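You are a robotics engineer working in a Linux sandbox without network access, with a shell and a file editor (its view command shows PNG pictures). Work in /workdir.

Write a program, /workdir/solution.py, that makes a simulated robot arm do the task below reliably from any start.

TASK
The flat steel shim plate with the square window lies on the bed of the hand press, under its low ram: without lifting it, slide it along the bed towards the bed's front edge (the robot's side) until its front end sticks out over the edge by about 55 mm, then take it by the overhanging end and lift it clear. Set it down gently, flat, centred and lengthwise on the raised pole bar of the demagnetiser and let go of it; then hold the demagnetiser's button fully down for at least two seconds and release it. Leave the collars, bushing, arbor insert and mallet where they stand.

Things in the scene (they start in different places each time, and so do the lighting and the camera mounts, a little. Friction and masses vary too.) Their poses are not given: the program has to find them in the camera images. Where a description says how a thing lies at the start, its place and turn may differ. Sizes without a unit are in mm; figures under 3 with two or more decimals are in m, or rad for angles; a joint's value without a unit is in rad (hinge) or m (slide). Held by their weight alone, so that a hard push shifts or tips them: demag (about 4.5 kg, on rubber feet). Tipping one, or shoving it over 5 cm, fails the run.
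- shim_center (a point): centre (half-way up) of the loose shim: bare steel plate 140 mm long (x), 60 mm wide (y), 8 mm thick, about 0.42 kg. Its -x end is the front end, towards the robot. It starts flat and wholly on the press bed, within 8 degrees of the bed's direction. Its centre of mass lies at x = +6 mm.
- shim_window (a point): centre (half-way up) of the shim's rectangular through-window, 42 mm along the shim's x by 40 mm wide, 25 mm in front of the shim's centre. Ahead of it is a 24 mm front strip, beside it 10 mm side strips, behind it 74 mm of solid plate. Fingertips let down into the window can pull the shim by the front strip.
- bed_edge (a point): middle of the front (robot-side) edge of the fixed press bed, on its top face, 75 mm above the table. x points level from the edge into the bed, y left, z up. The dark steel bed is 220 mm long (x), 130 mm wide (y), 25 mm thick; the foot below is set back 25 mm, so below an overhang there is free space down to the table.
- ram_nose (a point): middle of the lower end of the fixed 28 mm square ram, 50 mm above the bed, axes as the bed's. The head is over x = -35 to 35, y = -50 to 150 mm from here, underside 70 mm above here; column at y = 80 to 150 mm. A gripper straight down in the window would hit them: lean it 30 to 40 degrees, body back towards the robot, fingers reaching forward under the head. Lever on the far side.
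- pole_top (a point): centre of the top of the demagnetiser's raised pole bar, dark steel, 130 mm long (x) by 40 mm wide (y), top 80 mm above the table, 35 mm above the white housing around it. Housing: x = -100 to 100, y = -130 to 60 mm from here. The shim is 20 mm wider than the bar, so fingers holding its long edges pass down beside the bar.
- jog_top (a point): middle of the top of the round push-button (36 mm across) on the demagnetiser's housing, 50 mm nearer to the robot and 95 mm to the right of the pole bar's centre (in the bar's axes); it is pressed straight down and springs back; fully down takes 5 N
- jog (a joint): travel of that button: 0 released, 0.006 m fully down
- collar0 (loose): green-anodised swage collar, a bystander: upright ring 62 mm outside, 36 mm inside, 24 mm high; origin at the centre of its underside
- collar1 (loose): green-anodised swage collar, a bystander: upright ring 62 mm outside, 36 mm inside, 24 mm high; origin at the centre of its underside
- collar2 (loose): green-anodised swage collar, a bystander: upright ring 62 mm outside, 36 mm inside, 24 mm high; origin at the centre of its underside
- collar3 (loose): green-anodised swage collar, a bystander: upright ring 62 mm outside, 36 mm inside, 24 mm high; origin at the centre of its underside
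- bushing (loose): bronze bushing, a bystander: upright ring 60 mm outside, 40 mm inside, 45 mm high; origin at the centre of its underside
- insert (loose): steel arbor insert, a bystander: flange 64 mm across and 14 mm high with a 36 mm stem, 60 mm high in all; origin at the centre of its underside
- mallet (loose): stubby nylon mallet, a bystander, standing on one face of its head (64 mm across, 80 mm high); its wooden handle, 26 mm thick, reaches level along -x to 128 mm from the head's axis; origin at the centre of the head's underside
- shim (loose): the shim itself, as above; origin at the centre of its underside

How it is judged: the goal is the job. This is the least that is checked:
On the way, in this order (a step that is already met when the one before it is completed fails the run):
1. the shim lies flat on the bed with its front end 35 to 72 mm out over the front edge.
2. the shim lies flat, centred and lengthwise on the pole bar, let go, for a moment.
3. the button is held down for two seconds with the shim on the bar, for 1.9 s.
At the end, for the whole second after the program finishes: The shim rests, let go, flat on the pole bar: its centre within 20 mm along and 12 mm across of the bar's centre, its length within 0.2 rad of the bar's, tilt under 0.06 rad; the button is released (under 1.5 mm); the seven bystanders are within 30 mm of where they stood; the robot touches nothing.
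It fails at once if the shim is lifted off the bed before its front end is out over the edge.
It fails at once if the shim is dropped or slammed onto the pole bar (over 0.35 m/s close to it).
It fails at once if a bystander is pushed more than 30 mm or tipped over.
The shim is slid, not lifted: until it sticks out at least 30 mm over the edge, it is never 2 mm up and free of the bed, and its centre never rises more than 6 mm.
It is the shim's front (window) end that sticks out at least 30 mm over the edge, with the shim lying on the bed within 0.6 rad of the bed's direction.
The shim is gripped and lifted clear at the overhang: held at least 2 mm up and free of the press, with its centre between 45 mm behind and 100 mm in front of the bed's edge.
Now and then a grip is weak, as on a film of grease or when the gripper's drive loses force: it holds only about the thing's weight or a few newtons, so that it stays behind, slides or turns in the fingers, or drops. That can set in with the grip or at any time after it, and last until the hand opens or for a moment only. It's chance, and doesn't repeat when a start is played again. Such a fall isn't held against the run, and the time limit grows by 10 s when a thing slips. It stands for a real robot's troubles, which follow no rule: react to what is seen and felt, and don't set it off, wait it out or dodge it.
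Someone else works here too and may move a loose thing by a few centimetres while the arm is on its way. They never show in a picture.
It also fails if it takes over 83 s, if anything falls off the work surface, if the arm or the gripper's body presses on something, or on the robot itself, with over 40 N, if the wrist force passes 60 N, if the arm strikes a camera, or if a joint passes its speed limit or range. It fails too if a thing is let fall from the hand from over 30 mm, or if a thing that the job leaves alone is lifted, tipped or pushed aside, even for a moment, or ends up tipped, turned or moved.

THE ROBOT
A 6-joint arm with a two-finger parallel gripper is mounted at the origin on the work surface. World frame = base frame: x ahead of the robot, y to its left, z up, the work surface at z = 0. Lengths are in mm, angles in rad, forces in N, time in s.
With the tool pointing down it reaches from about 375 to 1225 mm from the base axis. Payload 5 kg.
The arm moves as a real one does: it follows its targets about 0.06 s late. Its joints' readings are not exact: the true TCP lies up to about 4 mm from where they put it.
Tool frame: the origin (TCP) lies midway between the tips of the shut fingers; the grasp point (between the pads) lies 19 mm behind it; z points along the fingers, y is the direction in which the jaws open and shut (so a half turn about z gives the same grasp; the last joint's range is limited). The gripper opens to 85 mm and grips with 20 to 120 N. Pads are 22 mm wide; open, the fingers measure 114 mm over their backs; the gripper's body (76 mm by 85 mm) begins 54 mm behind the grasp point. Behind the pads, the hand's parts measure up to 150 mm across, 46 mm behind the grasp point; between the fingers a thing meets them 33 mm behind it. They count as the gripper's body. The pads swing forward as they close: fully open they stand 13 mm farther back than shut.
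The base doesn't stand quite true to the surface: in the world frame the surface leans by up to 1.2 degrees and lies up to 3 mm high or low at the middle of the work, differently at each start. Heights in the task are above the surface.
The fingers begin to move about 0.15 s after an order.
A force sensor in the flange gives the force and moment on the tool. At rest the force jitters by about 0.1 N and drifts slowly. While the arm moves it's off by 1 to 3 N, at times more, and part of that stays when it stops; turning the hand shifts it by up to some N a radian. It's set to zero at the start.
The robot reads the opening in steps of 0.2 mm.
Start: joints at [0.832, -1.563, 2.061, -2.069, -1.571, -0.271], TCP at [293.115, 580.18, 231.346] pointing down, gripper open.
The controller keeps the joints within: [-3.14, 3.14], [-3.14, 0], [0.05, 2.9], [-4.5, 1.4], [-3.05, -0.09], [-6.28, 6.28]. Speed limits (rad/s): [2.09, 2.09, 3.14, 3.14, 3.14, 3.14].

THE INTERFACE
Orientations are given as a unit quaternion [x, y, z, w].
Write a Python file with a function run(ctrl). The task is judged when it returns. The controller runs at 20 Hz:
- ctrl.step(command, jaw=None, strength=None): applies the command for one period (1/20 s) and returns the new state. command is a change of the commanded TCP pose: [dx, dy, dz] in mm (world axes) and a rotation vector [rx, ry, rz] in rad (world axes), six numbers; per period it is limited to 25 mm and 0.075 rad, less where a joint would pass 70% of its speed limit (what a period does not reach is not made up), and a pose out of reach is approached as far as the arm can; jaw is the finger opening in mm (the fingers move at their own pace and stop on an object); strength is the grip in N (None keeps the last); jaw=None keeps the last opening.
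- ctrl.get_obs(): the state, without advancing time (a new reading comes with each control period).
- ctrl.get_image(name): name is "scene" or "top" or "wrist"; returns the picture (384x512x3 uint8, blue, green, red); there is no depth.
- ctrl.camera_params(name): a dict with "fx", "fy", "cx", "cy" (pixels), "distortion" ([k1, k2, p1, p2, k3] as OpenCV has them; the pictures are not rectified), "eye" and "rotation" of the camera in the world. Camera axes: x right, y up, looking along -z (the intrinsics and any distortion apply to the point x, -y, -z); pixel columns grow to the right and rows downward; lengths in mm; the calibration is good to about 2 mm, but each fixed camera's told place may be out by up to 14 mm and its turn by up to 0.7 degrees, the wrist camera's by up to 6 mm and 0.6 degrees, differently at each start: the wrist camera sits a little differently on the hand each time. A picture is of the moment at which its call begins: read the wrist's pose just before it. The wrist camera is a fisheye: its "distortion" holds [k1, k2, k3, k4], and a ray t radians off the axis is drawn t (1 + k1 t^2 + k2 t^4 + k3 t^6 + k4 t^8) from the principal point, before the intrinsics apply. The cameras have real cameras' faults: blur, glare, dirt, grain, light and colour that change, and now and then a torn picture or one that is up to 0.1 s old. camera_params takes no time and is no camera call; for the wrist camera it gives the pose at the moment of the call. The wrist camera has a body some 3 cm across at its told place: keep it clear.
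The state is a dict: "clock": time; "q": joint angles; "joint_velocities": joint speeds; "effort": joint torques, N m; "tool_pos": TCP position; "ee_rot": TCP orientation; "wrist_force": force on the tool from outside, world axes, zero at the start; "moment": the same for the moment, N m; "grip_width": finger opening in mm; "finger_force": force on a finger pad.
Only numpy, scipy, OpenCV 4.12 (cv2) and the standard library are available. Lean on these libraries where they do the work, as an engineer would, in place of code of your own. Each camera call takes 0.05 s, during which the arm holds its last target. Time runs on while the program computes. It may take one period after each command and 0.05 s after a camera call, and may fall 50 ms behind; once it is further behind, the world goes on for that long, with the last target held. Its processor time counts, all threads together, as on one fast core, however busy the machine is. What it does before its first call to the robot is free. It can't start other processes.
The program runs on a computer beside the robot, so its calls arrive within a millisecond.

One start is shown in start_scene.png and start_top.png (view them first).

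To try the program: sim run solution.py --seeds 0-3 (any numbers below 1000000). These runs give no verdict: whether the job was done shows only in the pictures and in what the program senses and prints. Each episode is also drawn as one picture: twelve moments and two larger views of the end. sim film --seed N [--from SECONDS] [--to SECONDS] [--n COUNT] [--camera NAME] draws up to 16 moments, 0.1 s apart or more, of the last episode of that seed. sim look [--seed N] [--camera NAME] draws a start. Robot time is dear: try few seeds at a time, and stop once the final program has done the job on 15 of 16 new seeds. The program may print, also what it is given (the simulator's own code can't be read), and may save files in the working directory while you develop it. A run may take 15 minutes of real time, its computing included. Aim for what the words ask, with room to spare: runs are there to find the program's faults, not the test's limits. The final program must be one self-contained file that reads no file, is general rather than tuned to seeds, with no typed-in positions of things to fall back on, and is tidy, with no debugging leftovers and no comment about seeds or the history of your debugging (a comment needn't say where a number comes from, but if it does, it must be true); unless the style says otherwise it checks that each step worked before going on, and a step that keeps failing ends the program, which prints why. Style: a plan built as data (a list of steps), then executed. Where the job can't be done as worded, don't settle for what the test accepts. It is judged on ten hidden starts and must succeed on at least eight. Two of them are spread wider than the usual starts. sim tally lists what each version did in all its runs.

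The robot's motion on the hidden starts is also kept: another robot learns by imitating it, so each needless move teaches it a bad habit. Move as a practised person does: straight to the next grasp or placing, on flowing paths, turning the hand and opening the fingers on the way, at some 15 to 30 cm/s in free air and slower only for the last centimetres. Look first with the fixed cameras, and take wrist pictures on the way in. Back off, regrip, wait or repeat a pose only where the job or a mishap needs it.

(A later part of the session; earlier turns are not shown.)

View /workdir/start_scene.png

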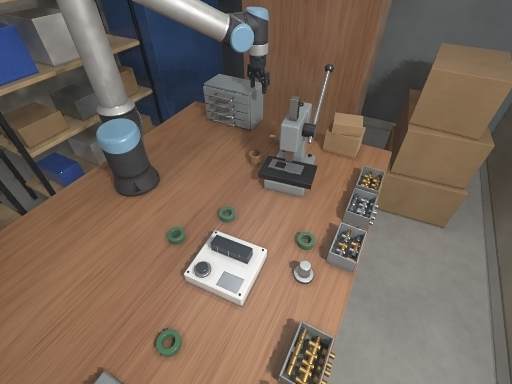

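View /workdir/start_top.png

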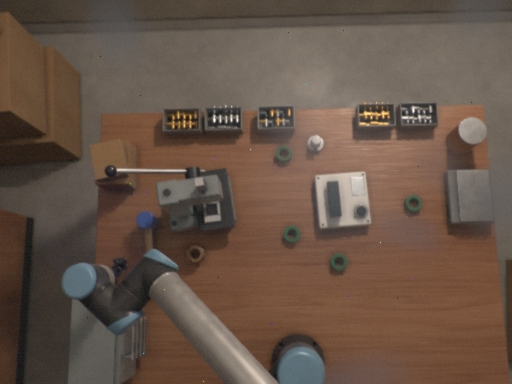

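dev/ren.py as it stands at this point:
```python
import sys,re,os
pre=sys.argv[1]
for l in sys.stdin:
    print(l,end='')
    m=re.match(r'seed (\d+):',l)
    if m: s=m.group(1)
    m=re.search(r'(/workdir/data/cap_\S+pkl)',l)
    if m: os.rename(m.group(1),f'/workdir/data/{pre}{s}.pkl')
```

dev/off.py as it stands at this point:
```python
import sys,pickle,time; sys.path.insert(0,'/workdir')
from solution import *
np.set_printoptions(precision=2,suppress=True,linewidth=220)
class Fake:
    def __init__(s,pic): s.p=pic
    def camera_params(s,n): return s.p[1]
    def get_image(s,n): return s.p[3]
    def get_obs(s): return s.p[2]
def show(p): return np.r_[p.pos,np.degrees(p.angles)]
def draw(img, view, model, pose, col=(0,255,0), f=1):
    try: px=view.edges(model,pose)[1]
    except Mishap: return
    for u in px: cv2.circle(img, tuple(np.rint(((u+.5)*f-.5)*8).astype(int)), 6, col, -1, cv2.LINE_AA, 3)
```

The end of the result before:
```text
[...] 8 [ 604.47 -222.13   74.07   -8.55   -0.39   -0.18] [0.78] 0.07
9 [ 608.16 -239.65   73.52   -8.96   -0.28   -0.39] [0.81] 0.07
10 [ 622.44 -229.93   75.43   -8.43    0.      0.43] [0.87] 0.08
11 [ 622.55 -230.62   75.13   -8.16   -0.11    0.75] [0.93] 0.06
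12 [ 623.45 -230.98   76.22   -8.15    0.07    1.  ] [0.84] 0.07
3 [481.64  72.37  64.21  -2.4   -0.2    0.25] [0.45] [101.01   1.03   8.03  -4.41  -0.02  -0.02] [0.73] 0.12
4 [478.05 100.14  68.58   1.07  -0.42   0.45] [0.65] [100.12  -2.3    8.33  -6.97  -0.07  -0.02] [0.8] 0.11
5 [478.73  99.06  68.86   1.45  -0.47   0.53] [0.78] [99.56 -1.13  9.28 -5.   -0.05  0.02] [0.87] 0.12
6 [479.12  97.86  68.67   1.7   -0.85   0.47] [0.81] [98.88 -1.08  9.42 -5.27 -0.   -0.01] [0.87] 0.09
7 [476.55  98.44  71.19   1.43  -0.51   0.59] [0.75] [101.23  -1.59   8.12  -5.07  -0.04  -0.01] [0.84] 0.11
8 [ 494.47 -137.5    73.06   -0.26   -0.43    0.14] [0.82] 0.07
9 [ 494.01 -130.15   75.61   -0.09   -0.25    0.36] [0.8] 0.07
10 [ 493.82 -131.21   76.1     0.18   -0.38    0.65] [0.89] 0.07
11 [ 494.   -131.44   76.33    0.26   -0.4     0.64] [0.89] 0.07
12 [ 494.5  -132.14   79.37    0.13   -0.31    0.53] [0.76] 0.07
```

```bash
cd /workdir; sim run dev/wrap.py --seeds 0-3 | python3 dev/ren.py r
cat > dev/lg.py <<'E'
from off import *
d=pickle.load(open(f'/workdir/data/r{sys.argv[1]}.pkl','rb'));t0,t1=float(sys.argv[2]),float(sys.argv[3]);st=int(sys.argv[4]) if len(sys.argv)>4 else 1
L=[(t,'== '+n) for n,t in d['ev']]
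for k,p in enumerate(d['pics']):
    b={}
    for f in d['fits']:
        if f[0]==k and f[4]>b.get(f[1],(0,0,0,0,-1))[4]: b[f[1]]=f
    L.append((p[2]['clock']+.001,f'pic {k} {p[0]} '+' '.join(f'{n} {show(Pose(f[2],f[3]))} {f[4]:.2f}' for n,f in b.items())))
if st:
  for c,j,s,o in d['log'][::st]:
    R=Rotation.from_quat(o['ee_rot']);L.append((o['clock']-.001,f"v{np.linalg.norm(c[:3])*20:4.0f} {o['tool_pos']} F{o['wrist_force']} M{R.inv().apply(o['moment'])} w{o['grip_width']:.1f} ff{o['finger_force']:.0f} q3 {o['q'][2]:.2f}"))
for t,s in sorted(L):
    if t0<=t<=t1: print(f'{t:.2f}',s)
E
```

```text
seed 0: ran (17.2 s, 0.15 s of it while the program computed)
  peaks (forces smoothed over 0.04 s; joint_speed as a share of its limit): {'wrist_N': 35.59, 'joint_speed': 0.46}
  printed:
    overhang 56.0
    placed [-0.1  0.9  8.4] [-0.004  0.003 -0.003]
    /workdir/data/cap_268668953.pkl
seed 1: ran (17.69 s, 0.29 s of it while the program computed)
  peaks (forces smoothed over 0.04 s; joint_speed as a share of its limit): {'wrist_N': 36.99, 'joint_speed': 0.37}
  printed:
    overhang 56.9
    withdraw: the hand ran into something
    /workdir/data/cap_271012467.pkl
seed 2: ran (16.78 s, 0.13 s of it while the program computed)
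  peaks (forces smoothed over 0.04 s; joint_speed as a share of its limit): {'wrist_N': 33.17, 'joint_speed': 0.36}; upsets: ['demag was moved 19 mm at 8.4 s']
  printed:
    overhang 52.1
    placed [-2.1  0.2  9. ] [ 0.002  0.002 -0.005]
    /workdir/data/cap_252588428.pkl
seed 3: ran (16.88 s, 0.28 s of it while the program computed)
  peaks (forces smoothed over 0.04 s; joint_speed as a share of its limit): {'wrist_N': 34.85, 'joint_speed': 0.43}; upsets: ['demag was moved 25 mm at 3.2 s']
  printed:
    overhang 55.7
    placed [-0.2  0.7  6.5] [0.008 0.001 0.004]
    /workdir/data/cap_234628412.pkl
seed 0 drawn, picture: /workdir/pics/film_32_0.png
seed 1 drawn, picture: /workdir/pics/film_32_1.png
seed 2 drawn, picture: /workdir/pics/film_32_2.png
seed 3 drawn, picture: /workdir/pics/film_32_3.png
4 run
```

```bash
cd /workdir; python3 dev/lg.py 1 2.2 7.8; echo; python3 dev/lg.py 1 7.8 11.5 2 | cut -c1-170
```

```bash
cd /workdir; python3 dev/lg.py 1 11.3 15
```

View /workdir/pics/film_32_0.png

```text
2.24 v 173 [423.69 316.98 152.31] F[-5.45 -0.09 -0.87] M[ 0.01 -0.98  0.03] w0.0 ff0 q3 2.60
2.29 v 191 [431.09 317.4  148.13] F[-5.5  -0.05 -0.16] M[ 0.01 -1.    0.02] w0.0 ff0 q3 2.60
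2.34 v 196 [439.27 317.83 143.39] F[-6.64  0.03 -1.03] M[ 0.01 -1.03  0.03] w0.0 ff0 q3 2.60
2.39 v 196 [447.72 318.25 138.44] F[-5.88 -0.33 -0.71] M[ 0.01 -1.05  0.02] w0.0 ff0 q3 2.61
2.44 v 196 [456.22 318.67 133.48] F[-7.14 -0.91 -1.52] M[ 0.01 -1.09  0.03] w0.0 ff0 q3 2.61
2.49 v 196 [464.73 319.11 128.55] F[-6.26  0.11 -1.77] M[ 0.   -1.13  0.03] w0.0 ff0 q3 2.61
2.54 v 191 [473.2  319.55 123.68] F[-6.7  -0.09 -1.75] M[-0.   -1.15  0.04] w0.0 ff0 q3 2.61
2.59 v 173 [481.38 319.96 118.94] F[-6.18  0.34 -2.32] M[-0.   -1.18  0.02] w0.0 ff0 q3 2.61
2.64 v 140 [488.76 320.31 114.6 ] F[-5.51 -0.44 -1.87] M[-0.02 -1.19  0.03] w0.0 ff0 q3 2.61
2.69 v  98 [494.77 320.57 110.99] F[-5.9  -1.04 -2.45] M[-0.02 -1.22  0.03] w0.0 ff0 q3 2.60
2.74 v  56 [499.03 320.76 108.4 ] F[-6.22 -1.43 -2.41] M[-0.03 -1.24  0.03] w0.0 ff0 q3 2.60
2.74 pic 4 wrist SHIM [548.6  327.26  81.27   6.4    0.32   0.18] 0.89
2.84 v  27 [502.01 320.92 106.61] F[-6.93 -0.5  -1.94] M[-0.01 -1.28  0.04] w0.0 ff0 q3 2.60
2.89 v  22 [502.87 321.05 106.24] F[-7.05 -0.8  -1.76] M[-0.02 -1.26  0.03] w0.0 ff0 q3 2.60
2.94 v  39 [503.81 321.21 105.57] F[-7.8  -0.92 -1.55] M[-0.02 -1.27  0.03] w0.0 ff0 q3 2.60
2.99 v  65 [505.23 321.49 104.24] F[-7.7  -1.08 -1.63] M[-0.   -1.27  0.03] w0.0 ff0 q3 2.60
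3.04 v  88 [507.5  321.9  102.16] F[-7.17 -1.22 -1.91] M[-0.   -1.27  0.03] w0.0 ff0 q3 2.60
3.09 v 101 [510.55 322.4   99.25] F[-7.3  -0.51 -2.57] M[-0.   -1.28  0.03] w0.0 ff0 q3 2.60
3.14 v 101 [514.04 322.98  95.83] F[-6.63 -0.63 -1.94] M[-0.01 -1.28  0.02] w0.0 ff0 q3 2.59
3.19 v  88 [517.54 323.54  92.33] F[-6.03 -1.12 -3.1 ] M[-0.01 -1.29  0.03] w0.0 ff0 q3 2.59
3.24 v  65 [520.6  324.02  89.22] F[-6.26 -0.3  -3.19] M[-0.02 -1.29  0.04] w0.0 ff0 q3 2.58
3.29 v  42 [522.92 324.38  86.82] F[-5.6  -0.15 -3.08] M[-0.02 -1.27  0.03] w0.0 ff0 q3 2.58
3.34 v  26 [524.36 324.62  85.21] F[-6.7  -0.54 -2.8 ] M[-0.01 -1.27  0.03] w0.0 ff0 q3 2.58
3.39 v  17 [525.02 324.73  84.05] F[-6.5  -0.86 -2.28] M[-0.01 -1.28  0.03] w0.0 ff0 q3 2.58
3.44 v  14 [525.2  324.77  83.17] F[-6.68 -0.81 -1.8 ] M[-0.01 -1.3   0.03] w0.0 ff0 q3 2.58
3.49 v  14 [525.19 324.78  82.46] F[-6.41 -0.87 -2.31] M[-0.01 -1.31  0.03] w0.0 ff0 q3 2.58
3.54 v  14 [525.17 324.78  81.79] F[-6.69 -0.61 -2.78] M[-0.01 -1.3   0.02] w0.0 ff0 q3 2.58
3.59 v  14 [525.16 324.79  81.1 ] F[-6.24 -0.38 -2.62] M[-0.01 -1.3   0.02] w0.0 ff0 q3 2.58
3.64 v  14 [525.16 324.79  80.41] F[-5.82 -0.59 -2.64] M[-0.01 -1.31  0.04] w0.0 ff0 q3 2.58
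3.69 v  14 [525.16 324.79  79.7 ] F[-6.56 -0.94 -2.45] M[-0.01 -1.3   0.02] w0.0 ff0 q3 2.58
3.74 v  14 [525.16 324.8   78.99] F[-6.14 -0.41 -2.25] M[ 0.   -1.3   0.03] w0.0 ff0 q3 2.58
3.79 v  14 [525.23 324.82  78.4 ] F[-13.27  -1.91   9.47] M[-0.26 -0.82  0.01] w0.0 ff6 q3 2.58
3.79 pic 5 wrist SHIM [546.75 326.87  80.84   6.5    0.37   0.19] 0.93
3.84 == slide the shim out
3.89 v  10 [525.24 324.83  78.3 ] F[-18.42  -4.05  15.96] M[-0.55 -0.78  0.02] w0.0 ff9 q3 2.58
3.94 v  23 [525.04 324.83  78.59] F[-5.23 -0.45 -0.38] M[-0.05 -0.54  0.02] w0.0 ff1 q3 2.58
3.99 v  31 [524.29 324.68  78.96] F[-6.83 -0.59 -2.6 ] M[-0.02 -1.29  0.02] w0.0 ff0 q3 2.58
4.04 v  53 [522.73 324.46  79.24] F[-6.3  -0.02 -2.46] M[-0.01 -1.25  0.02] w0.0 ff0 q3 2.58
4.09 v  75 [520.13 324.1   79.17] F[-5.84 -0.41 -3.12] M[-0.02 -1.26  0.03] w0.0 ff0 q3 2.58
4.14 v  93 [516.53 323.61  79.02] F[-5.43 -0.08 -1.88] M[-0.02 -1.21  0.03] w0.0 ff0 q3 2.58
4.19 v 102 [512.01 323.03  78.84] F[-6.   -1.34 -2.31] M[-0.01 -1.13  0.04] w0.0 ff0 q3 2.58
4.24 v 105 [507.   322.38  78.71] F[-5.38 -0.69 -2.3 ] M[-0.01 -1.07  0.02] w0.0 ff0 q3 2.58
4.29 v 105 [501.82 321.71  78.6 ] F[-5.14 -0.36 -1.76] M[-0.01 -0.98  0.03] w0.0 ff0 q3 2.58
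4.34 v 105 [496.61 321.03  78.49] F[-5.09 -0.92 -1.76] M[-0.01 -0.91  0.04] w0.0 ff0 q3 2.58
4.39 v 105 [491.41 320.35  78.34] F[-5.28 -0.89 -0.93] M[-0.01 -0.86  0.02] w0.0 ff0 q3 2.57
4.44 v 105 [486.2  319.66  78.18] F[-5.03 -1.17 -1.25] M[-0.01 -0.82  0.03] w0.0 ff0 q3 2.57
4.49 v 105 [480.99 318.98  78.  ] F[-4.87  0.06 -1.28] M[-0.02 -0.77  0.04] w0.0 ff0 q3 2.57
4.54 v 105 [475.81 318.29  77.84] F[-3.9  -0.49 -0.52] M[-0.01 -0.49  0.03] w0.0 ff1 q3 2.56
4.59 v 105 [470.69 317.62  77.73] F[-3.88 -0.97 -0.14] M[-0.01 -0.28  0.03] w0.0 ff1 q3 2.56
4.64 v 105 [465.56 316.95  77.61] F[-2.42 -0.79  0.44] M[-0.   -0.07  0.03] w0.0 ff1 q3 2.56
4.69 v 105 [460.44 316.29  77.5 ] F[-2.12 -1.27 -0.07] M[-0.01  0.16  0.02] w0.0 ff1 q3 2.55
4.74 v 105 [455.32 315.62  77.38] F[-1.23 -0.34  1.22] M[-0.    0.38  0.02] w0.0 ff2 q3 2.55
4.79 v 105 [450.2  314.95  77.26] F[-1.95 -0.36  2.09] M[-0.01  0.59  0.03] w0.0 ff2 q3 2.54
4.84 v 105 [444.83 314.23  76.94] F[-4.13 -0.48  0.16] M[-0.   -0.34  0.02] w0.0 ff1 q3 2.54
4.89 v 102 [439.55 313.52  76.67] F[-3.91 -0.51  0.5 ] M[-0.02 -0.15  0.03] w0.0 ff1 q3 2.53
4.94 v  93 [434.53 312.86  76.48] F[-3.69 -0.59  0.55] M[ 0.01 -0.19  0.03] w0.0 ff1 q3 2.53
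4.99 v  75 [429.98 312.26  76.32] F[-4.76 -1.14  0.56] M[-0.   -0.22  0.03] w0.0 ff0 q3 2.52
5.04 v  53 [426.28 311.76  76.2 ] F[-4.85 -0.13  0.17] M[-0.   -0.24  0.01] w0.0 ff0 q3 2.52
5.09 v  30 [423.67 311.41  76.11] F[-4.71 -0.4  -0.  ] M[ 0.   -0.21  0.02] w0.0 ff0 q3 2.52
5.14 v  12 [422.12 311.21  76.05] F[-3.82 -0.65  0.14] M[-0.01 -0.19  0.01] w0.0 ff0 q3 2.51
5.19 v   3 [421.42 311.11  76.01] F[-4.18 -0.4   0.47] M[-0.   -0.14  0.01] w0.0 ff0 q3 2.51
5.19 pic 6 wrist SHIM [453.53 315.45  82.3    7.24   0.36   0.19] 0.93 PRESS [440.46 314.03  75.48   7.59   0.43   0.23] 0.73
5.24 == grip the overhang
5.29 v   5 [421.16 311.06  75.99] F[-4.18 -0.16  0.16] M[ 0.   -0.09  0.01] w0.0 ff0 q3 2.51
5.34 v  23 [421.   311.04  76.26] F[-4.2  -0.38 -1.21] M[-0.01 -0.21  0.02] w0.0 ff0 q3 2.51
5.39 v  50 [420.7  310.99  77.31] F[-4.53 -0.53 -2.02] M[-0.01 -0.2   0.02] w0.0 ff0 q3 2.51
5.44 v  71 [420.28 310.95  79.6 ] F[-4.05 -0.78 -1.58] M[-0.01 -0.2   0.02] w0.0 ff0 q3 2.51
5.49 v  71 [419.79 310.96  82.91] F[-4.67 -0.63 -1.16] M[-0.   -0.37  0.03] w0.0 ff0 q3 2.51
5.54 v  50 [419.37 311.    86.35] F[-4.21 -0.45  0.34] M[ 0.01 -0.35  0.03] w5.9 ff0 q3 2.51
5.59 v  23 [419.11 311.05  88.95] F[-5.12 -0.25 -0.05] M[ 0.   -0.34  0.03] w13.3 ff0 q3 2.50
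5.64 v   5 [418.98 311.08  90.3 ] F[-5.16 -0.53 -0.42] M[ 0.01 -0.36  0.03] w20.8 ff0 q3 2.50
5.69 v   0 [418.9  311.07  90.69] F[-5.55 -0.88 -0.45] M[-0.   -0.35  0.02] w28.4 ff0 q3 2.50
5.74 v   0 [418.86 311.05  90.69] F[-5.63 -0.48 -0.65] M[-0.   -0.37  0.02] w35.8 ff0 q3 2.50
5.79 v   0 [418.8  311.02  90.6 ] F[-5.53 -0.87 -0.84] M[-0.   -0.36  0.03] w43.3 ff0 q3 2.50
5.84 v   0 [418.78 311.01  90.56] F[-4.99 -1.02 -0.55] M[-0.01 -0.36  0.02] w50.7 ff0 q3 2.50
5.89 v   3 [418.78 311.01  90.51] F[-5.62 -0.61 -0.77] M[-0.01 -0.36  0.02] w58.1 ff0 q3 2.50
5.94 v  13 [418.82 311.02  90.33] F[-5.66 -0.53 -0.17] M[ 0.   -0.35  0.02] w65.2 ff0 q3 2.50
5.99 v  30 [418.94 311.04  89.69] F[-6.35 -0.87 -0.07] M[-0.   -0.34  0.03] w72.3 ff0 q3 2.50
6.04 v  53 [419.14 311.08  88.15] F[-5.06 -1.03  0.64] M[ 0.   -0.33  0.03] w77.7 ff0 q3 2.50
6.09 v  76 [419.46 311.14  85.61] F[-5.06 -0.16  0.48] M[ 0.   -0.33  0.02] w78.0 ff0 q3 2.51
6.14 v  94 [419.83 311.22  81.93] F[-5.32 -0.17  0.44] M[ 0.   -0.34  0.03] w78.0 ff0 q3 2.51
6.19 v 101 [420.26 311.29  77.35] F[-5.27  0.1  -0.09] M[ 0.   -0.34  0.03] w78.0 ff0 q3 2.51
6.24 v  94 [420.68 311.34  72.38] F[-5.32 -0.12  0.29] M[ 0.   -0.33  0.02] w78.0 ff0 q3 2.52
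6.29 v  76 [421.04 311.37  67.69] F[-5.03 -0.46 -0.9 ] M[-0.   -0.36  0.02] w78.0 ff0 q3 2.52
6.34 v  53 [421.33 311.39  63.82] F[-5.95 -0.46 -1.33] M[ 0.   -0.37  0.03] w78.0 ff0 q3 2.52
6.39 v  30 [421.53 311.4   61.07] F[-5.59 -0.41 -0.63] M[-0.02 -0.35  0.02] w78.0 ff0 q3 2.52
6.44 v  13 [421.69 311.42  59.52] F[-4.93 -0.29 -0.84] M[ 0.   -0.35  0.02] w78.0 ff0 q3 2.52
6.49 v   3 [421.77 311.44  58.8 ] F[-5.09 -0.79 -0.94] M[-0.01 -0.35  0.03] w78.0 ff0 q3 2.52
6.54 v   0 [421.82 311.46  58.63] F[-5.14 -0.56 -0.38] M[-0.01 -0.34  0.03] w78.0 ff0 q3 2.52
6.59 v   0 [421.87 311.48  58.67] F[-4.72 -0.59 -0.39] M[-0.   -0.34  0.03] w72.3 ff0 q3 2.52
6.64 v   0 [421.9  311.5   58.73] F[-5.02 -0.65 -0.09] M[-0.   -0.35  0.02] w65.4 ff0 q3 2.52
6.69 v   0 [421.95 311.5   58.79] F[-6.94 -0.97  6.98] M[-0.1  -0.26  0.02] w58.3 ff79 q3 2.52
6.69 == lift clear
6.74 v   3 [422.33 311.62  59.17] F[-6.79 -1.49  8.04] M[-0.17 -0.37  0.03] w57.6 ff115 q3 2.52
6.79 v  15 [422.3  311.61  59.4 ] F[-3.18 -0.29  2.33] M[0.   0.19 0.02] w57.6 ff116 q3 2.52
6.84 v  35 [422.03 311.52  59.96] F[-5.37 -0.43 -4.95] M[-0.03 -0.58  0.02] w57.4 ff118 q3 2.52
6.89 v  58 [421.59 311.39  61.34] F[-5.38 -1.12 -6.3 ] M[-0.01 -0.86  0.04] w57.4 ff118 q3 2.52
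6.94 v  78 [421.39 311.33  64.  ] F[-5.16 -0.11 -5.63] M[-0.01 -0.79  0.02] w57.4 ff118 q3 2.52
6.99 v  90 [421.37 311.32  67.79] F[-5.05 -0.64 -5.66] M[-0.   -0.77  0.03] w57.4 ff118 q3 2.52
7.04 v  90 [421.43 311.35  72.23] F[-4.89 -0.39 -5.46] M[ 0.   -0.76  0.03] w57.4 ff118 q3 2.51
7.09 v  78 [421.51 311.39  76.72] F[-5.4  -0.48 -4.63] M[ 0.   -0.73  0.02] w57.4 ff118 q3 2.51
7.14 v  58 [421.61 311.43  80.7 ] F[-5.33 -0.21 -3.96] M[ 0.01 -0.7   0.03] w57.4 ff118 q3 2.51
7.14 pic 7 wrist SHIM [453.35 315.43 104.45   7.21   2.65   0.2 ] 0.81
7.19 == carry
7.24 v  36 [421.77 311.43  84.42] F[-5.22 -0.68 -6.2 ] M[ 0.03 -0.76  0.02] w57.4 ff118 q3 2.50
7.29 v  36 [421.58 310.86  85.48] F[-5.32 -0.5  -4.55] M[ 0.14 -0.72  0.02] w57.4 ff118 q3 2.50
7.34 v  79 [421.6  309.07  86.34] F[-5.51  1.25 -4.2 ] M[ 0.26 -0.66  0.  ] w57.4 ff118 q3 2.50
7.39 v 139 [421.45 305.03  86.61] F[-5.54  0.9  -4.74] M[ 0.35 -0.69 -0.01] w57.4 ff118 q3 2.51
7.44 v 199 [421.31 298.15  86.74] F[-5.54  2.2  -3.97] M[ 0.36 -0.68 -0.  ] w57.4 ff118 q3 2.52
7.49 v 246 [421.05 288.36  86.82] F[-4.86  1.04 -3.89] M[ 0.29 -0.67  0.  ] w57.4 ff118 q3 2.53
7.54 v 271 [420.69 276.27  86.92] F[-6.04  0.5  -4.5 ] M[ 0.17 -0.71  0.  ] w57.4 ff118 q3 2.54
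7.59 v 279 [420.29 262.85  87.05] F[-5.62 -0.29 -5.28] M[ 0.06 -0.74  0.01] w57.4 ff118 q3 2.55
7.64 v 278 [419.88 248.94  87.19] F[-6.1  -0.83 -4.3 ] M[-0.01 -0.73  0.02] w57.4 ff118 q3 2.57
7.69 v 278 [419.48 234.98  87.35] F[-5.63 -1.5  -4.78] M[-0.01 -0.74  0.02] w57.4 ff118 q3 2.58
7.74 v 277 [419.11 221.07  87.52] F[-5.55 -1.57 -2.75] M[-0.01 -0.73  0.03] w57.4 ff118 q3 2.59
7.79 v 275 [418.73 207.24  87.69] F[-6.17 -1.49 -3.62] M[-0.01 -0.74  0.02] w57.4 ff118 q3 2.60

7.84 v 274 [418.36 193.49  87.86] F[-6.11  0.86 -3.99] M[-0.02 -0.74  0.02] w57.4 ff118 q3 2.61
7.94 v 272 [417.63 166.2   88.19] F[-4.39 -0.83 -3.24] M[-0.01 -0.73  0.01] w57.4 ff118 q3 2.63
8.04 v 272 [416.89 139.06  88.51] F[-6.35 -0.23 -5.3 ] M[-0.01 -0.73  0.02] w57.4 ff118 q3 2.65
8.14 v 272 [416.16 111.93  88.83] F[-5.06 -0.05 -4.08] M[ 0.01 -0.73  0.01] w57.4 ff118 q3 2.66
8.24 v 272 [415.5   84.79  89.2 ] F[-6.06  0.14 -5.21] M[-0.01 -0.71  0.03] w57.4 ff118 q3 2.67
8.34 v 272 [414.71  57.67  89.48] F[-5.4  -1.17 -5.09] M[ 0.   -0.74  0.03] w57.4 ff118 q3 2.68
8.44 v 272 [413.98  30.54  89.79] F[-5.89 -0.01 -5.1 ] M[ 0.   -0.73  0.02] w57.4 ff118 q3 2.69
8.54 v 272 [413.26   3.4   90.12] F[-5.87  0.52 -5.55] M[ 0.01 -0.73  0.03] w57.4 ff118 q3 2.69
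8.64 v 272 [412.54 -23.74  90.44] F[-6.24 -0.19 -4.79] M[ 0.02 -0.75  0.02] w57.4 ff118 q3 2.69
8.74 v 272 [411.82 -50.88  90.75] F[-5.39 -0.8  -5.36] M[ 0.01 -0.73  0.02] w57.4 ff118 q3 2.68
8.84 v 272 [411.1  -78.03  91.09] F[-5.09 -1.18 -4.17] M[ 0.   -0.73  0.03] w57.4 ff118 q3 2.68
8.89 pic 8 wrist SHIM [442.49 -90.9  114.47   1.52   2.45   0.07] 0.69 DEMAG [ 442.34 -166.97   79.7     0.38    0.53   -0.3 ] 0.65
8.99 v 268 [ 410.42 -108.22   91.59] F[-5.62  6.18 -5.1 ] M[ 1.09 -0.69 -0.04] w57.4 ff118 q3 2.66
9.09 v 232 [ 409.8  -130.93   90.84] F[-6.23 -1.   -4.7 ] M[-0.11 -0.71  0.04] w57.4 ff118 q3 2.65
9.19 v 145 [ 409.91 -152.28   88.19] F[-5.47 -2.06 -3.31] M[-0.35 -0.73  0.04] w57.4 ff118 q3 2.64
9.24 pic 9 wrist SHIM [ 441.94 -159.01  110.37   -0.27    1.53   -0.43] 0.79 DEMAG [ 442.23 -164.53   81.32    0.84    0.45   -0.08] 0.77
9.29 == set down
9.34 v  52 [ 410.2  -164.48   83.7 ] F[-6.34  0.69 -3.82] M[ 0.16 -0.69  0.02] w57.4 ff118 q3 2.64
9.44 v  29 [ 410.41 -166.63   81.33] F[-5.98 -0.76 -4.  ] M[-0.08 -0.68  0.04] w57.4 ff118 q3 2.64
9.54 v  51 [ 410.43 -166.37   77.82] F[-5.63  0.11 -3.88] M[ 0.01 -0.68  0.03] w57.4 ff118 q3 2.64
9.64 v  42 [ 410.28 -165.47   72.86] F[-5.78 -0.61 -4.75] M[ 0.03 -0.72  0.04] w57.4 ff118 q3 2.65
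9.74 v  23 [ 410.14 -164.82   69.12] F[-5.56 -0.3  -3.7 ] M[ 0.03 -0.73  0.04] w57.4 ff118 q3 2.65
9.84 v  14 [ 410.17 -164.71   67.11] F[-6.18 -0.39 -2.9 ] M[ 0.05 -0.59  0.04] w57.4 ff118 q3 2.65
9.94 v  14 [ 410.3  -164.83   65.83] F[-8.54  1.22  4.33] M[ 0.54 -0.59  0.02] w57.4 ff119 q3 2.66
9.94 == let go
10.04 v   0 [ 410.84 -165.34   65.74] F[-7.36  1.18 10.9 ] M[ 0.82 -0.23 -0.01] w57.4 ff119 q3 2.66
10.14 v   0 [ 410.59 -165.13   65.48] F[-5.77 -0.68 -0.  ] M[ 0.03 -0.36  0.03] w63.3 ff0 q3 2.66
10.24 v   5 [ 410.46 -165.01   65.38] F[-5.58 -0.39  0.18] M[ 0.01 -0.34  0.03] w77.0 ff0 q3 2.66
10.34 v  48 [ 410.37 -164.93   66.71] F[-5.16 -0.56 -1.08] M[ 0.02 -0.36  0.03] w78.0 ff0 q3 2.65
10.44 v 106 [ 410.28 -164.84   72.84] F[-5.51 -0.36 -0.44] M[ 0.02 -0.36  0.03] w78.0 ff0 q3 2.65
10.54 v 122 [ 410.36 -164.9    84.05] F[-6.05 -0.89 -1.64] M[ 0.   -0.35  0.04] w78.0 ff0 q3 2.64
10.64 v  79 [ 410.53 -165.07   95.53] F[-5.6  -1.05 -0.2 ] M[-0.   -0.31  0.03] w78.0 ff0 q3 2.62
10.64 pic 10 wrist SHIM [ 442.29 -164.39   90.55    0.76    0.6    -0.09] 0.76 DEMAG [ 442.86 -164.46   81.65    0.63    0.69    0.24] 0.86
10.69 == hold the button
10.79 v  32 [ 410.41 -165.43  102.  ] F[-5.67  0.38 -0.11] M[ 0.09 -0.35  0.03] w78.0 ff0 q3 2.62
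10.89 v  97 [ 409.66 -169.3   103.58] F[-5.7   1.46 -0.76] M[ 0.18 -0.33  0.04] w72.3 ff0 q3 2.61
10.99 v 171 [ 407.62 -180.58  104.31] F[-5.07  0.44 -0.29] M[ 0.16 -0.3   0.02] w58.1 ff0 q3 2.59
11.09 v 193 [ 404.73 -198.09  105.57] F[-6.39 -0.8   0.11] M[ 0.04 -0.22  0.02] w42.9 ff0 q3 2.57
11.19 v 193 [ 401.57 -217.25  106.94] F[-5.84  0.36  0.51] M[ 0.01 -0.14  0.03] w27.3 ff0 q3 2.54
11.29 v 170 [ 398.42 -235.97  108.23] F[-4.99 -0.13  0.22] M[-0.06 -0.08  0.03] w12.3 ff0 q3 2.51
11.39 v  99 [ 395.98 -251.21  108.56] F[-4.24 -1.64  0.04] M[-0.18  0.    0.02] w0.2 ff0 q3 2.49
11.49 v  74 [ 394.75 -258.96  105.25] F[-4.58 -1.48  0.5 ] M[-0.15  0.03  0.02] w0.0 ff0 q3 2.48
```

```text
11.34 v 138 [ 397.06 -244.34  108.66] F[-5.24  0.29  0.43] M[-0.12 -0.03  0.02] w4.7 ff0 q3 2.50
11.39 v  99 [ 395.98 -251.21  108.56] F[-4.24 -1.64  0.04] M[-0.18  0.    0.02] w0.2 ff0 q3 2.49
11.44 v  72 [ 395.24 -256.14  107.52] F[-4.93 -2.43  0.53] M[-0.2   0.03  0.02] w0.0 ff0 q3 2.48
11.49 v  74 [ 394.75 -258.96  105.25] F[-4.58 -1.48  0.5 ] M[-0.15  0.03  0.02] w0.0 ff0 q3 2.48
11.54 v  88 [ 394.47 -260.17  101.79] F[-5.62 -1.01  1.06] M[-0.1   0.03  0.03] w0.0 ff0 q3 2.48
11.59 v  97 [ 394.29 -260.4    97.41] F[-5.77 -0.57  0.61] M[-0.03  0.03  0.03] w0.0 ff0 q3 2.48
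11.64 v 100 [ 394.15 -260.28   92.51] F[-5.03 -0.95  0.46] M[0.   0.03 0.02] w0.0 ff0 q3 2.49
11.69 v  97 [ 394.03 -260.14   87.47] F[-5.55 -0.44 -0.48] M[0.   0.02 0.03] w0.0 ff0 q3 2.49
11.74 v  88 [ 393.92 -260.03   82.59] F[-4.44 -0.65  0.29] M[0.   0.02 0.03] w0.0 ff0 q3 2.50
11.79 v  72 [ 393.82 -259.95   78.18] F[-4.85 -0.26 -0.21] M[0.   0.01 0.03] w0.0 ff0 q3 2.50
11.84 v  50 [ 393.73 -259.88   74.57] F[-5.29 -1.19  0.56] M[0.   0.03 0.03] w0.0 ff0 q3 2.51
11.89 v  28 [ 393.67 -259.82   72.  ] F[-4.78 -0.06 -0.  ] M[0.01 0.02 0.03] w0.0 ff0 q3 2.51
11.94 v  15 [ 393.66 -259.82   70.53] F[-4.88 -0.7   0.07] M[0.   0.02 0.04] w0.0 ff0 q3 2.51
11.99 v  14 [ 393.67 -259.85   69.66] F[-4.4  -1.08  0.43] M[-0.01  0.03  0.03] w0.0 ff0 q3 2.51
12.04 v  15 [ 393.72 -259.9    69.02] F[-4.8  -0.41  1.76] M[ 0.09 -0.12  0.04] w0.0 ff1 q3 2.51
12.09 v  15 [ 393.73 -259.93   68.36] F[-5.66  0.28  2.12] M[ 0.27 -0.31  0.04] w0.0 ff1 q3 2.51
12.14 v  15 [ 393.72 -259.93   67.65] F[-6.57  0.73  2.36] M[ 0.3  -0.41  0.04] w0.0 ff1 q3 2.51
12.19 v  15 [ 393.72 -259.93   66.94] F[-6.83  0.98  3.17] M[ 0.33 -0.51  0.04] w0.0 ff1 q3 2.51
12.24 v  15 [ 393.71 -259.94   66.22] F[-7.06  0.92  3.87] M[ 0.37 -0.59  0.04] w0.0 ff1 q3 2.51
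12.29 v  15 [ 393.71 -259.94   65.5 ] F[-7.13  1.12  4.33] M[ 0.41 -0.67  0.03] w0.0 ff2 q3 2.51
12.34 v  15 [ 393.7  -259.94   64.78] F[-7.42  0.77  4.17] M[ 0.45 -0.76  0.04] w0.0 ff2 q3 2.52
12.39 v  15 [ 393.69 -259.94   64.05] F[-7.52  0.94  4.56] M[ 0.49 -0.85  0.03] w0.0 ff2 q3 2.52
12.44 v  15 [ 393.69 -259.95   63.33] F[-8.06  1.1   5.66] M[ 0.53 -0.92  0.03] w0.0 ff2 q3 2.52
12.49 v  15 [ 393.73 -260.03   62.69] F[-12.62   5.64  20.77] M[ 1.75 -2.22  0.04] w-0.0 ff10 q3 2.52
12.54 v   0 [ 393.82 -260.22   62.35] F[-17.81  11.5   34.07] M[ 3.47 -3.73  0.05] w-0.0 ff17 q3 2.52
12.59 v   0 [ 393.84 -260.26   62.34] F[-18.22  12.87  34.6 ] M[ 3.68 -3.94  0.05] w-0.0 ff17 q3 2.52
12.64 v   0 [ 393.84 -260.25   62.37] F[-18.4   11.88  33.28] M[ 3.57 -3.87  0.05] w-0.0 ff16 q3 2.52
12.69 v   0 [ 393.84 -260.25   62.39] F[-18.12  12.    33.1 ] M[ 3.5  -3.82  0.06] w-0.0 ff16 q3 2.52
12.74 v   0 [ 393.84 -260.24   62.39] F[-17.98  11.36  32.53] M[ 3.46 -3.8   0.05] w-0.0 ff16 q3 2.52
12.79 v   0 [ 393.84 -260.24   62.39] F[-17.91  11.85  32.35] M[ 3.45 -3.78  0.04] w-0.0 ff16 q3 2.52
12.84 v   0 [ 393.84 -260.24   62.4 ] F[-17.71  11.72  31.99] M[ 3.44 -3.77  0.06] w-0.0 ff16 q3 2.52
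12.89 v   0 [ 393.84 -260.24   62.4 ] F[-17.76  11.39  32.05] M[ 3.45 -3.77  0.06] w-0.0 ff16 q3 2.52
12.94 v   0 [ 393.84 -260.24   62.39] F[-17.85  11.38  32.17] M[ 3.45 -3.76  0.05] w-0.0 ff16 q3 2.52
12.99 v   0 [ 393.84 -260.24   62.4 ] F[-17.73  11.73  32.37] M[ 3.45 -3.77  0.06] w-0.0 ff16 q3 2.52
13.04 v   0 [ 393.84 -260.24   62.4 ] F[-17.9   11.63  32.2 ] M[ 3.46 -3.77  0.05] w-0.0 ff16 q3 2.52
13.09 v   0 [ 393.84 -260.24   62.4 ] F[-17.62  11.72  32.  ] M[ 3.45 -3.77  0.04] w-0.0 ff16 q3 2.52
13.14 v   0 [ 393.84 -260.24   62.39] F[-17.88  11.48  32.56] M[ 3.46 -3.77  0.05] w-0.0 ff16 q3 2.52
13.19 v   0 [ 393.84 -260.24   62.4 ] F[-17.89  11.56  31.88] M[ 3.45 -3.77  0.05] w-0.0 ff16 q3 2.52
13.24 v   0 [ 393.84 -260.24   62.4 ] F[-17.92  11.21  32.43] M[ 3.44 -3.77  0.05] w-0.0 ff16 q3 2.52
13.29 v   0 [ 393.84 -260.24   62.4 ] F[-18.09  11.61  32.33] M[ 3.45 -3.77  0.06] w-0.0 ff16 q3 2.52
13.34 v   0 [ 393.84 -260.24   62.39] F[-17.89  12.    32.45] M[ 3.45 -3.77  0.05] w-0.0 ff16 q3 2.52
13.39 v   0 [ 393.84 -260.24   62.4 ] F[-17.85  11.64  32.14] M[ 3.44 -3.77  0.05] w-0.0 ff16 q3 2.52
13.44 v   0 [ 393.84 -260.24   62.39] F[-18.    11.38  32.12] M[ 3.44 -3.77  0.05] w-0.0 ff16 q3 2.52
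13.49 v   0 [ 393.84 -260.24   62.4 ] F[-17.76  11.62  32.09] M[ 3.44 -3.77  0.06] w-0.0 ff16 q3 2.52
13.54 v   0 [ 393.84 -260.24   62.4 ] F[-17.81  11.61  32.23] M[ 3.45 -3.77  0.06] w-0.0 ff16 q3 2.52
13.59 v   0 [ 393.84 -260.24   62.39] F[-17.55  11.39  32.65] M[ 3.45 -3.77  0.05] w-0.0 ff16 q3 2.52
13.64 v   0 [ 393.84 -260.24   62.4 ] F[-17.89  11.57  32.16] M[ 3.45 -3.78  0.05] w-0.0 ff16 q3 2.52
13.69 v   0 [ 393.84 -260.24   62.4 ] F[-17.8   11.66  32.31] M[ 3.45 -3.77  0.04] w-0.0 ff16 q3 2.52
13.74 v   0 [ 393.84 -260.24   62.4 ] F[-17.62  11.32  32.42] M[ 3.45 -3.78  0.06] w-0.0 ff16 q3 2.52
13.79 v   0 [ 393.84 -260.24   62.39] F[-17.69  11.83  32.  ] M[ 3.45 -3.77  0.05] w-0.0 ff16 q3 2.52
13.84 v   0 [ 393.84 -260.24   62.39] F[-17.96  11.42  31.87] M[ 3.44 -3.77  0.05] w-0.0 ff16 q3 2.52
13.89 v   0 [ 393.84 -260.24   62.4 ] F[-17.67  11.57  31.95] M[ 3.45 -3.78  0.05] w-0.0 ff16 q3 2.52
13.94 v   0 [ 393.84 -260.24   62.39] F[-17.79  11.46  32.06] M[ 3.45 -3.77  0.05] w-0.0 ff16 q3 2.52
13.99 v   0 [ 393.84 -260.24   62.4 ] F[-17.45  11.5   32.28] M[ 3.44 -3.77  0.05] w-0.0 ff16 q3 2.52
14.04 v   0 [ 393.84 -260.24   62.4 ] F[-17.76  11.52  32.44] M[ 3.44 -3.77  0.05] w-0.0 ff16 q3 2.52
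14.09 v   0 [ 393.84 -260.24   62.4 ] F[-18.13  11.4   32.52] M[ 3.44 -3.78  0.05] w-0.0 ff16 q3 2.52
14.14 v   0 [ 393.84 -260.24   62.4 ] F[-18.29  11.47  32.28] M[ 3.45 -3.77  0.05] w-0.0 ff16 q3 2.52
14.19 v   0 [ 393.84 -260.24   62.4 ] F[-18.07  11.55  32.5 ] M[ 3.45 -3.78  0.05] w-0.0 ff16 q3 2.52
14.24 v   0 [ 393.84 -260.24   62.4 ] F[-17.94  11.9   32.19] M[ 3.44 -3.77  0.06] w-0.0 ff16 q3 2.52
14.29 v   0 [ 393.84 -260.24   62.39] F[-17.58  12.07  32.46] M[ 3.45 -3.77  0.05] w-0.0 ff16 q3 2.52
14.34 v   0 [ 393.84 -260.24   62.4 ] F[-18.02  11.82  32.31] M[ 3.44 -3.77  0.05] w-0.0 ff16 q3 2.52
14.39 v   0 [ 393.84 -260.24   62.4 ] F[-17.64  11.6   32.05] M[ 3.45 -3.77  0.06] w-0.0 ff16 q3 2.52
14.44 v   0 [ 393.84 -260.24   62.4 ] F[-18.13  11.51  31.79] M[ 3.44 -3.77  0.05] w-0.0 ff16 q3 2.52
14.49 v   0 [ 393.84 -260.24   62.4 ] F[-17.73  11.42  32.78] M[ 3.44 -3.77  0.05] w-0.0 ff16 q3 2.52
14.54 v   0 [ 393.84 -260.24   62.4 ] F[-17.79  11.66  32.49] M[ 3.44 -3.77  0.05] w-0.0 ff16 q3 2.52
14.59 v   0 [ 393.84 -260.24   62.4 ] F[-17.74  11.58  32.23] M[ 3.45 -3.78  0.05] w-0.0 ff16 q3 2.52
14.64 v   0 [ 393.84 -260.24   62.4 ] F[-18.08  11.7   32.33] M[ 3.45 -3.77  0.05] w-0.0 ff16 q3 2.52
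14.69 v   0 [ 393.84 -260.24   62.39] F[-17.88  11.23  31.88] M[ 3.45 -3.77  0.05] w-0.0 ff16 q3 2.52
14.74 v   0 [ 393.84 -260.24   62.4 ] F[-18.19  11.32  32.52] M[ 3.44 -3.77  0.05] w-0.0 ff16 q3 2.52
14.79 v   0 [ 393.84 -260.24   62.4 ] F[-17.8   11.34  32.27] M[ 3.44 -3.77  0.05] w-0.0 ff16 q3 2.52
14.84 v   0 [ 393.84 -260.24   62.39] F[-17.85  11.44  32.48] M[ 3.46 -3.77  0.05] w-0.0 ff16 q3 2.52
14.89 v   0 [ 393.84 -260.24   62.4 ] F[-17.73  11.56  31.81] M[ 3.45 -3.77  0.05] w-0.0 ff16 q3 2.52
14.94 v   0 [ 393.84 -260.24   62.4 ] F[-18.05  11.67  32.19] M[ 3.44 -3.77  0.05] w-0.0 ff16 q3 2.52
14.99 v   0 [ 393.84 -260.24   62.4 ] F[-17.82  11.88  32.19] M[ 3.45 -3.78  0.06] w-0.0 ff16 q3 2.52
14.99 == withdraw
```

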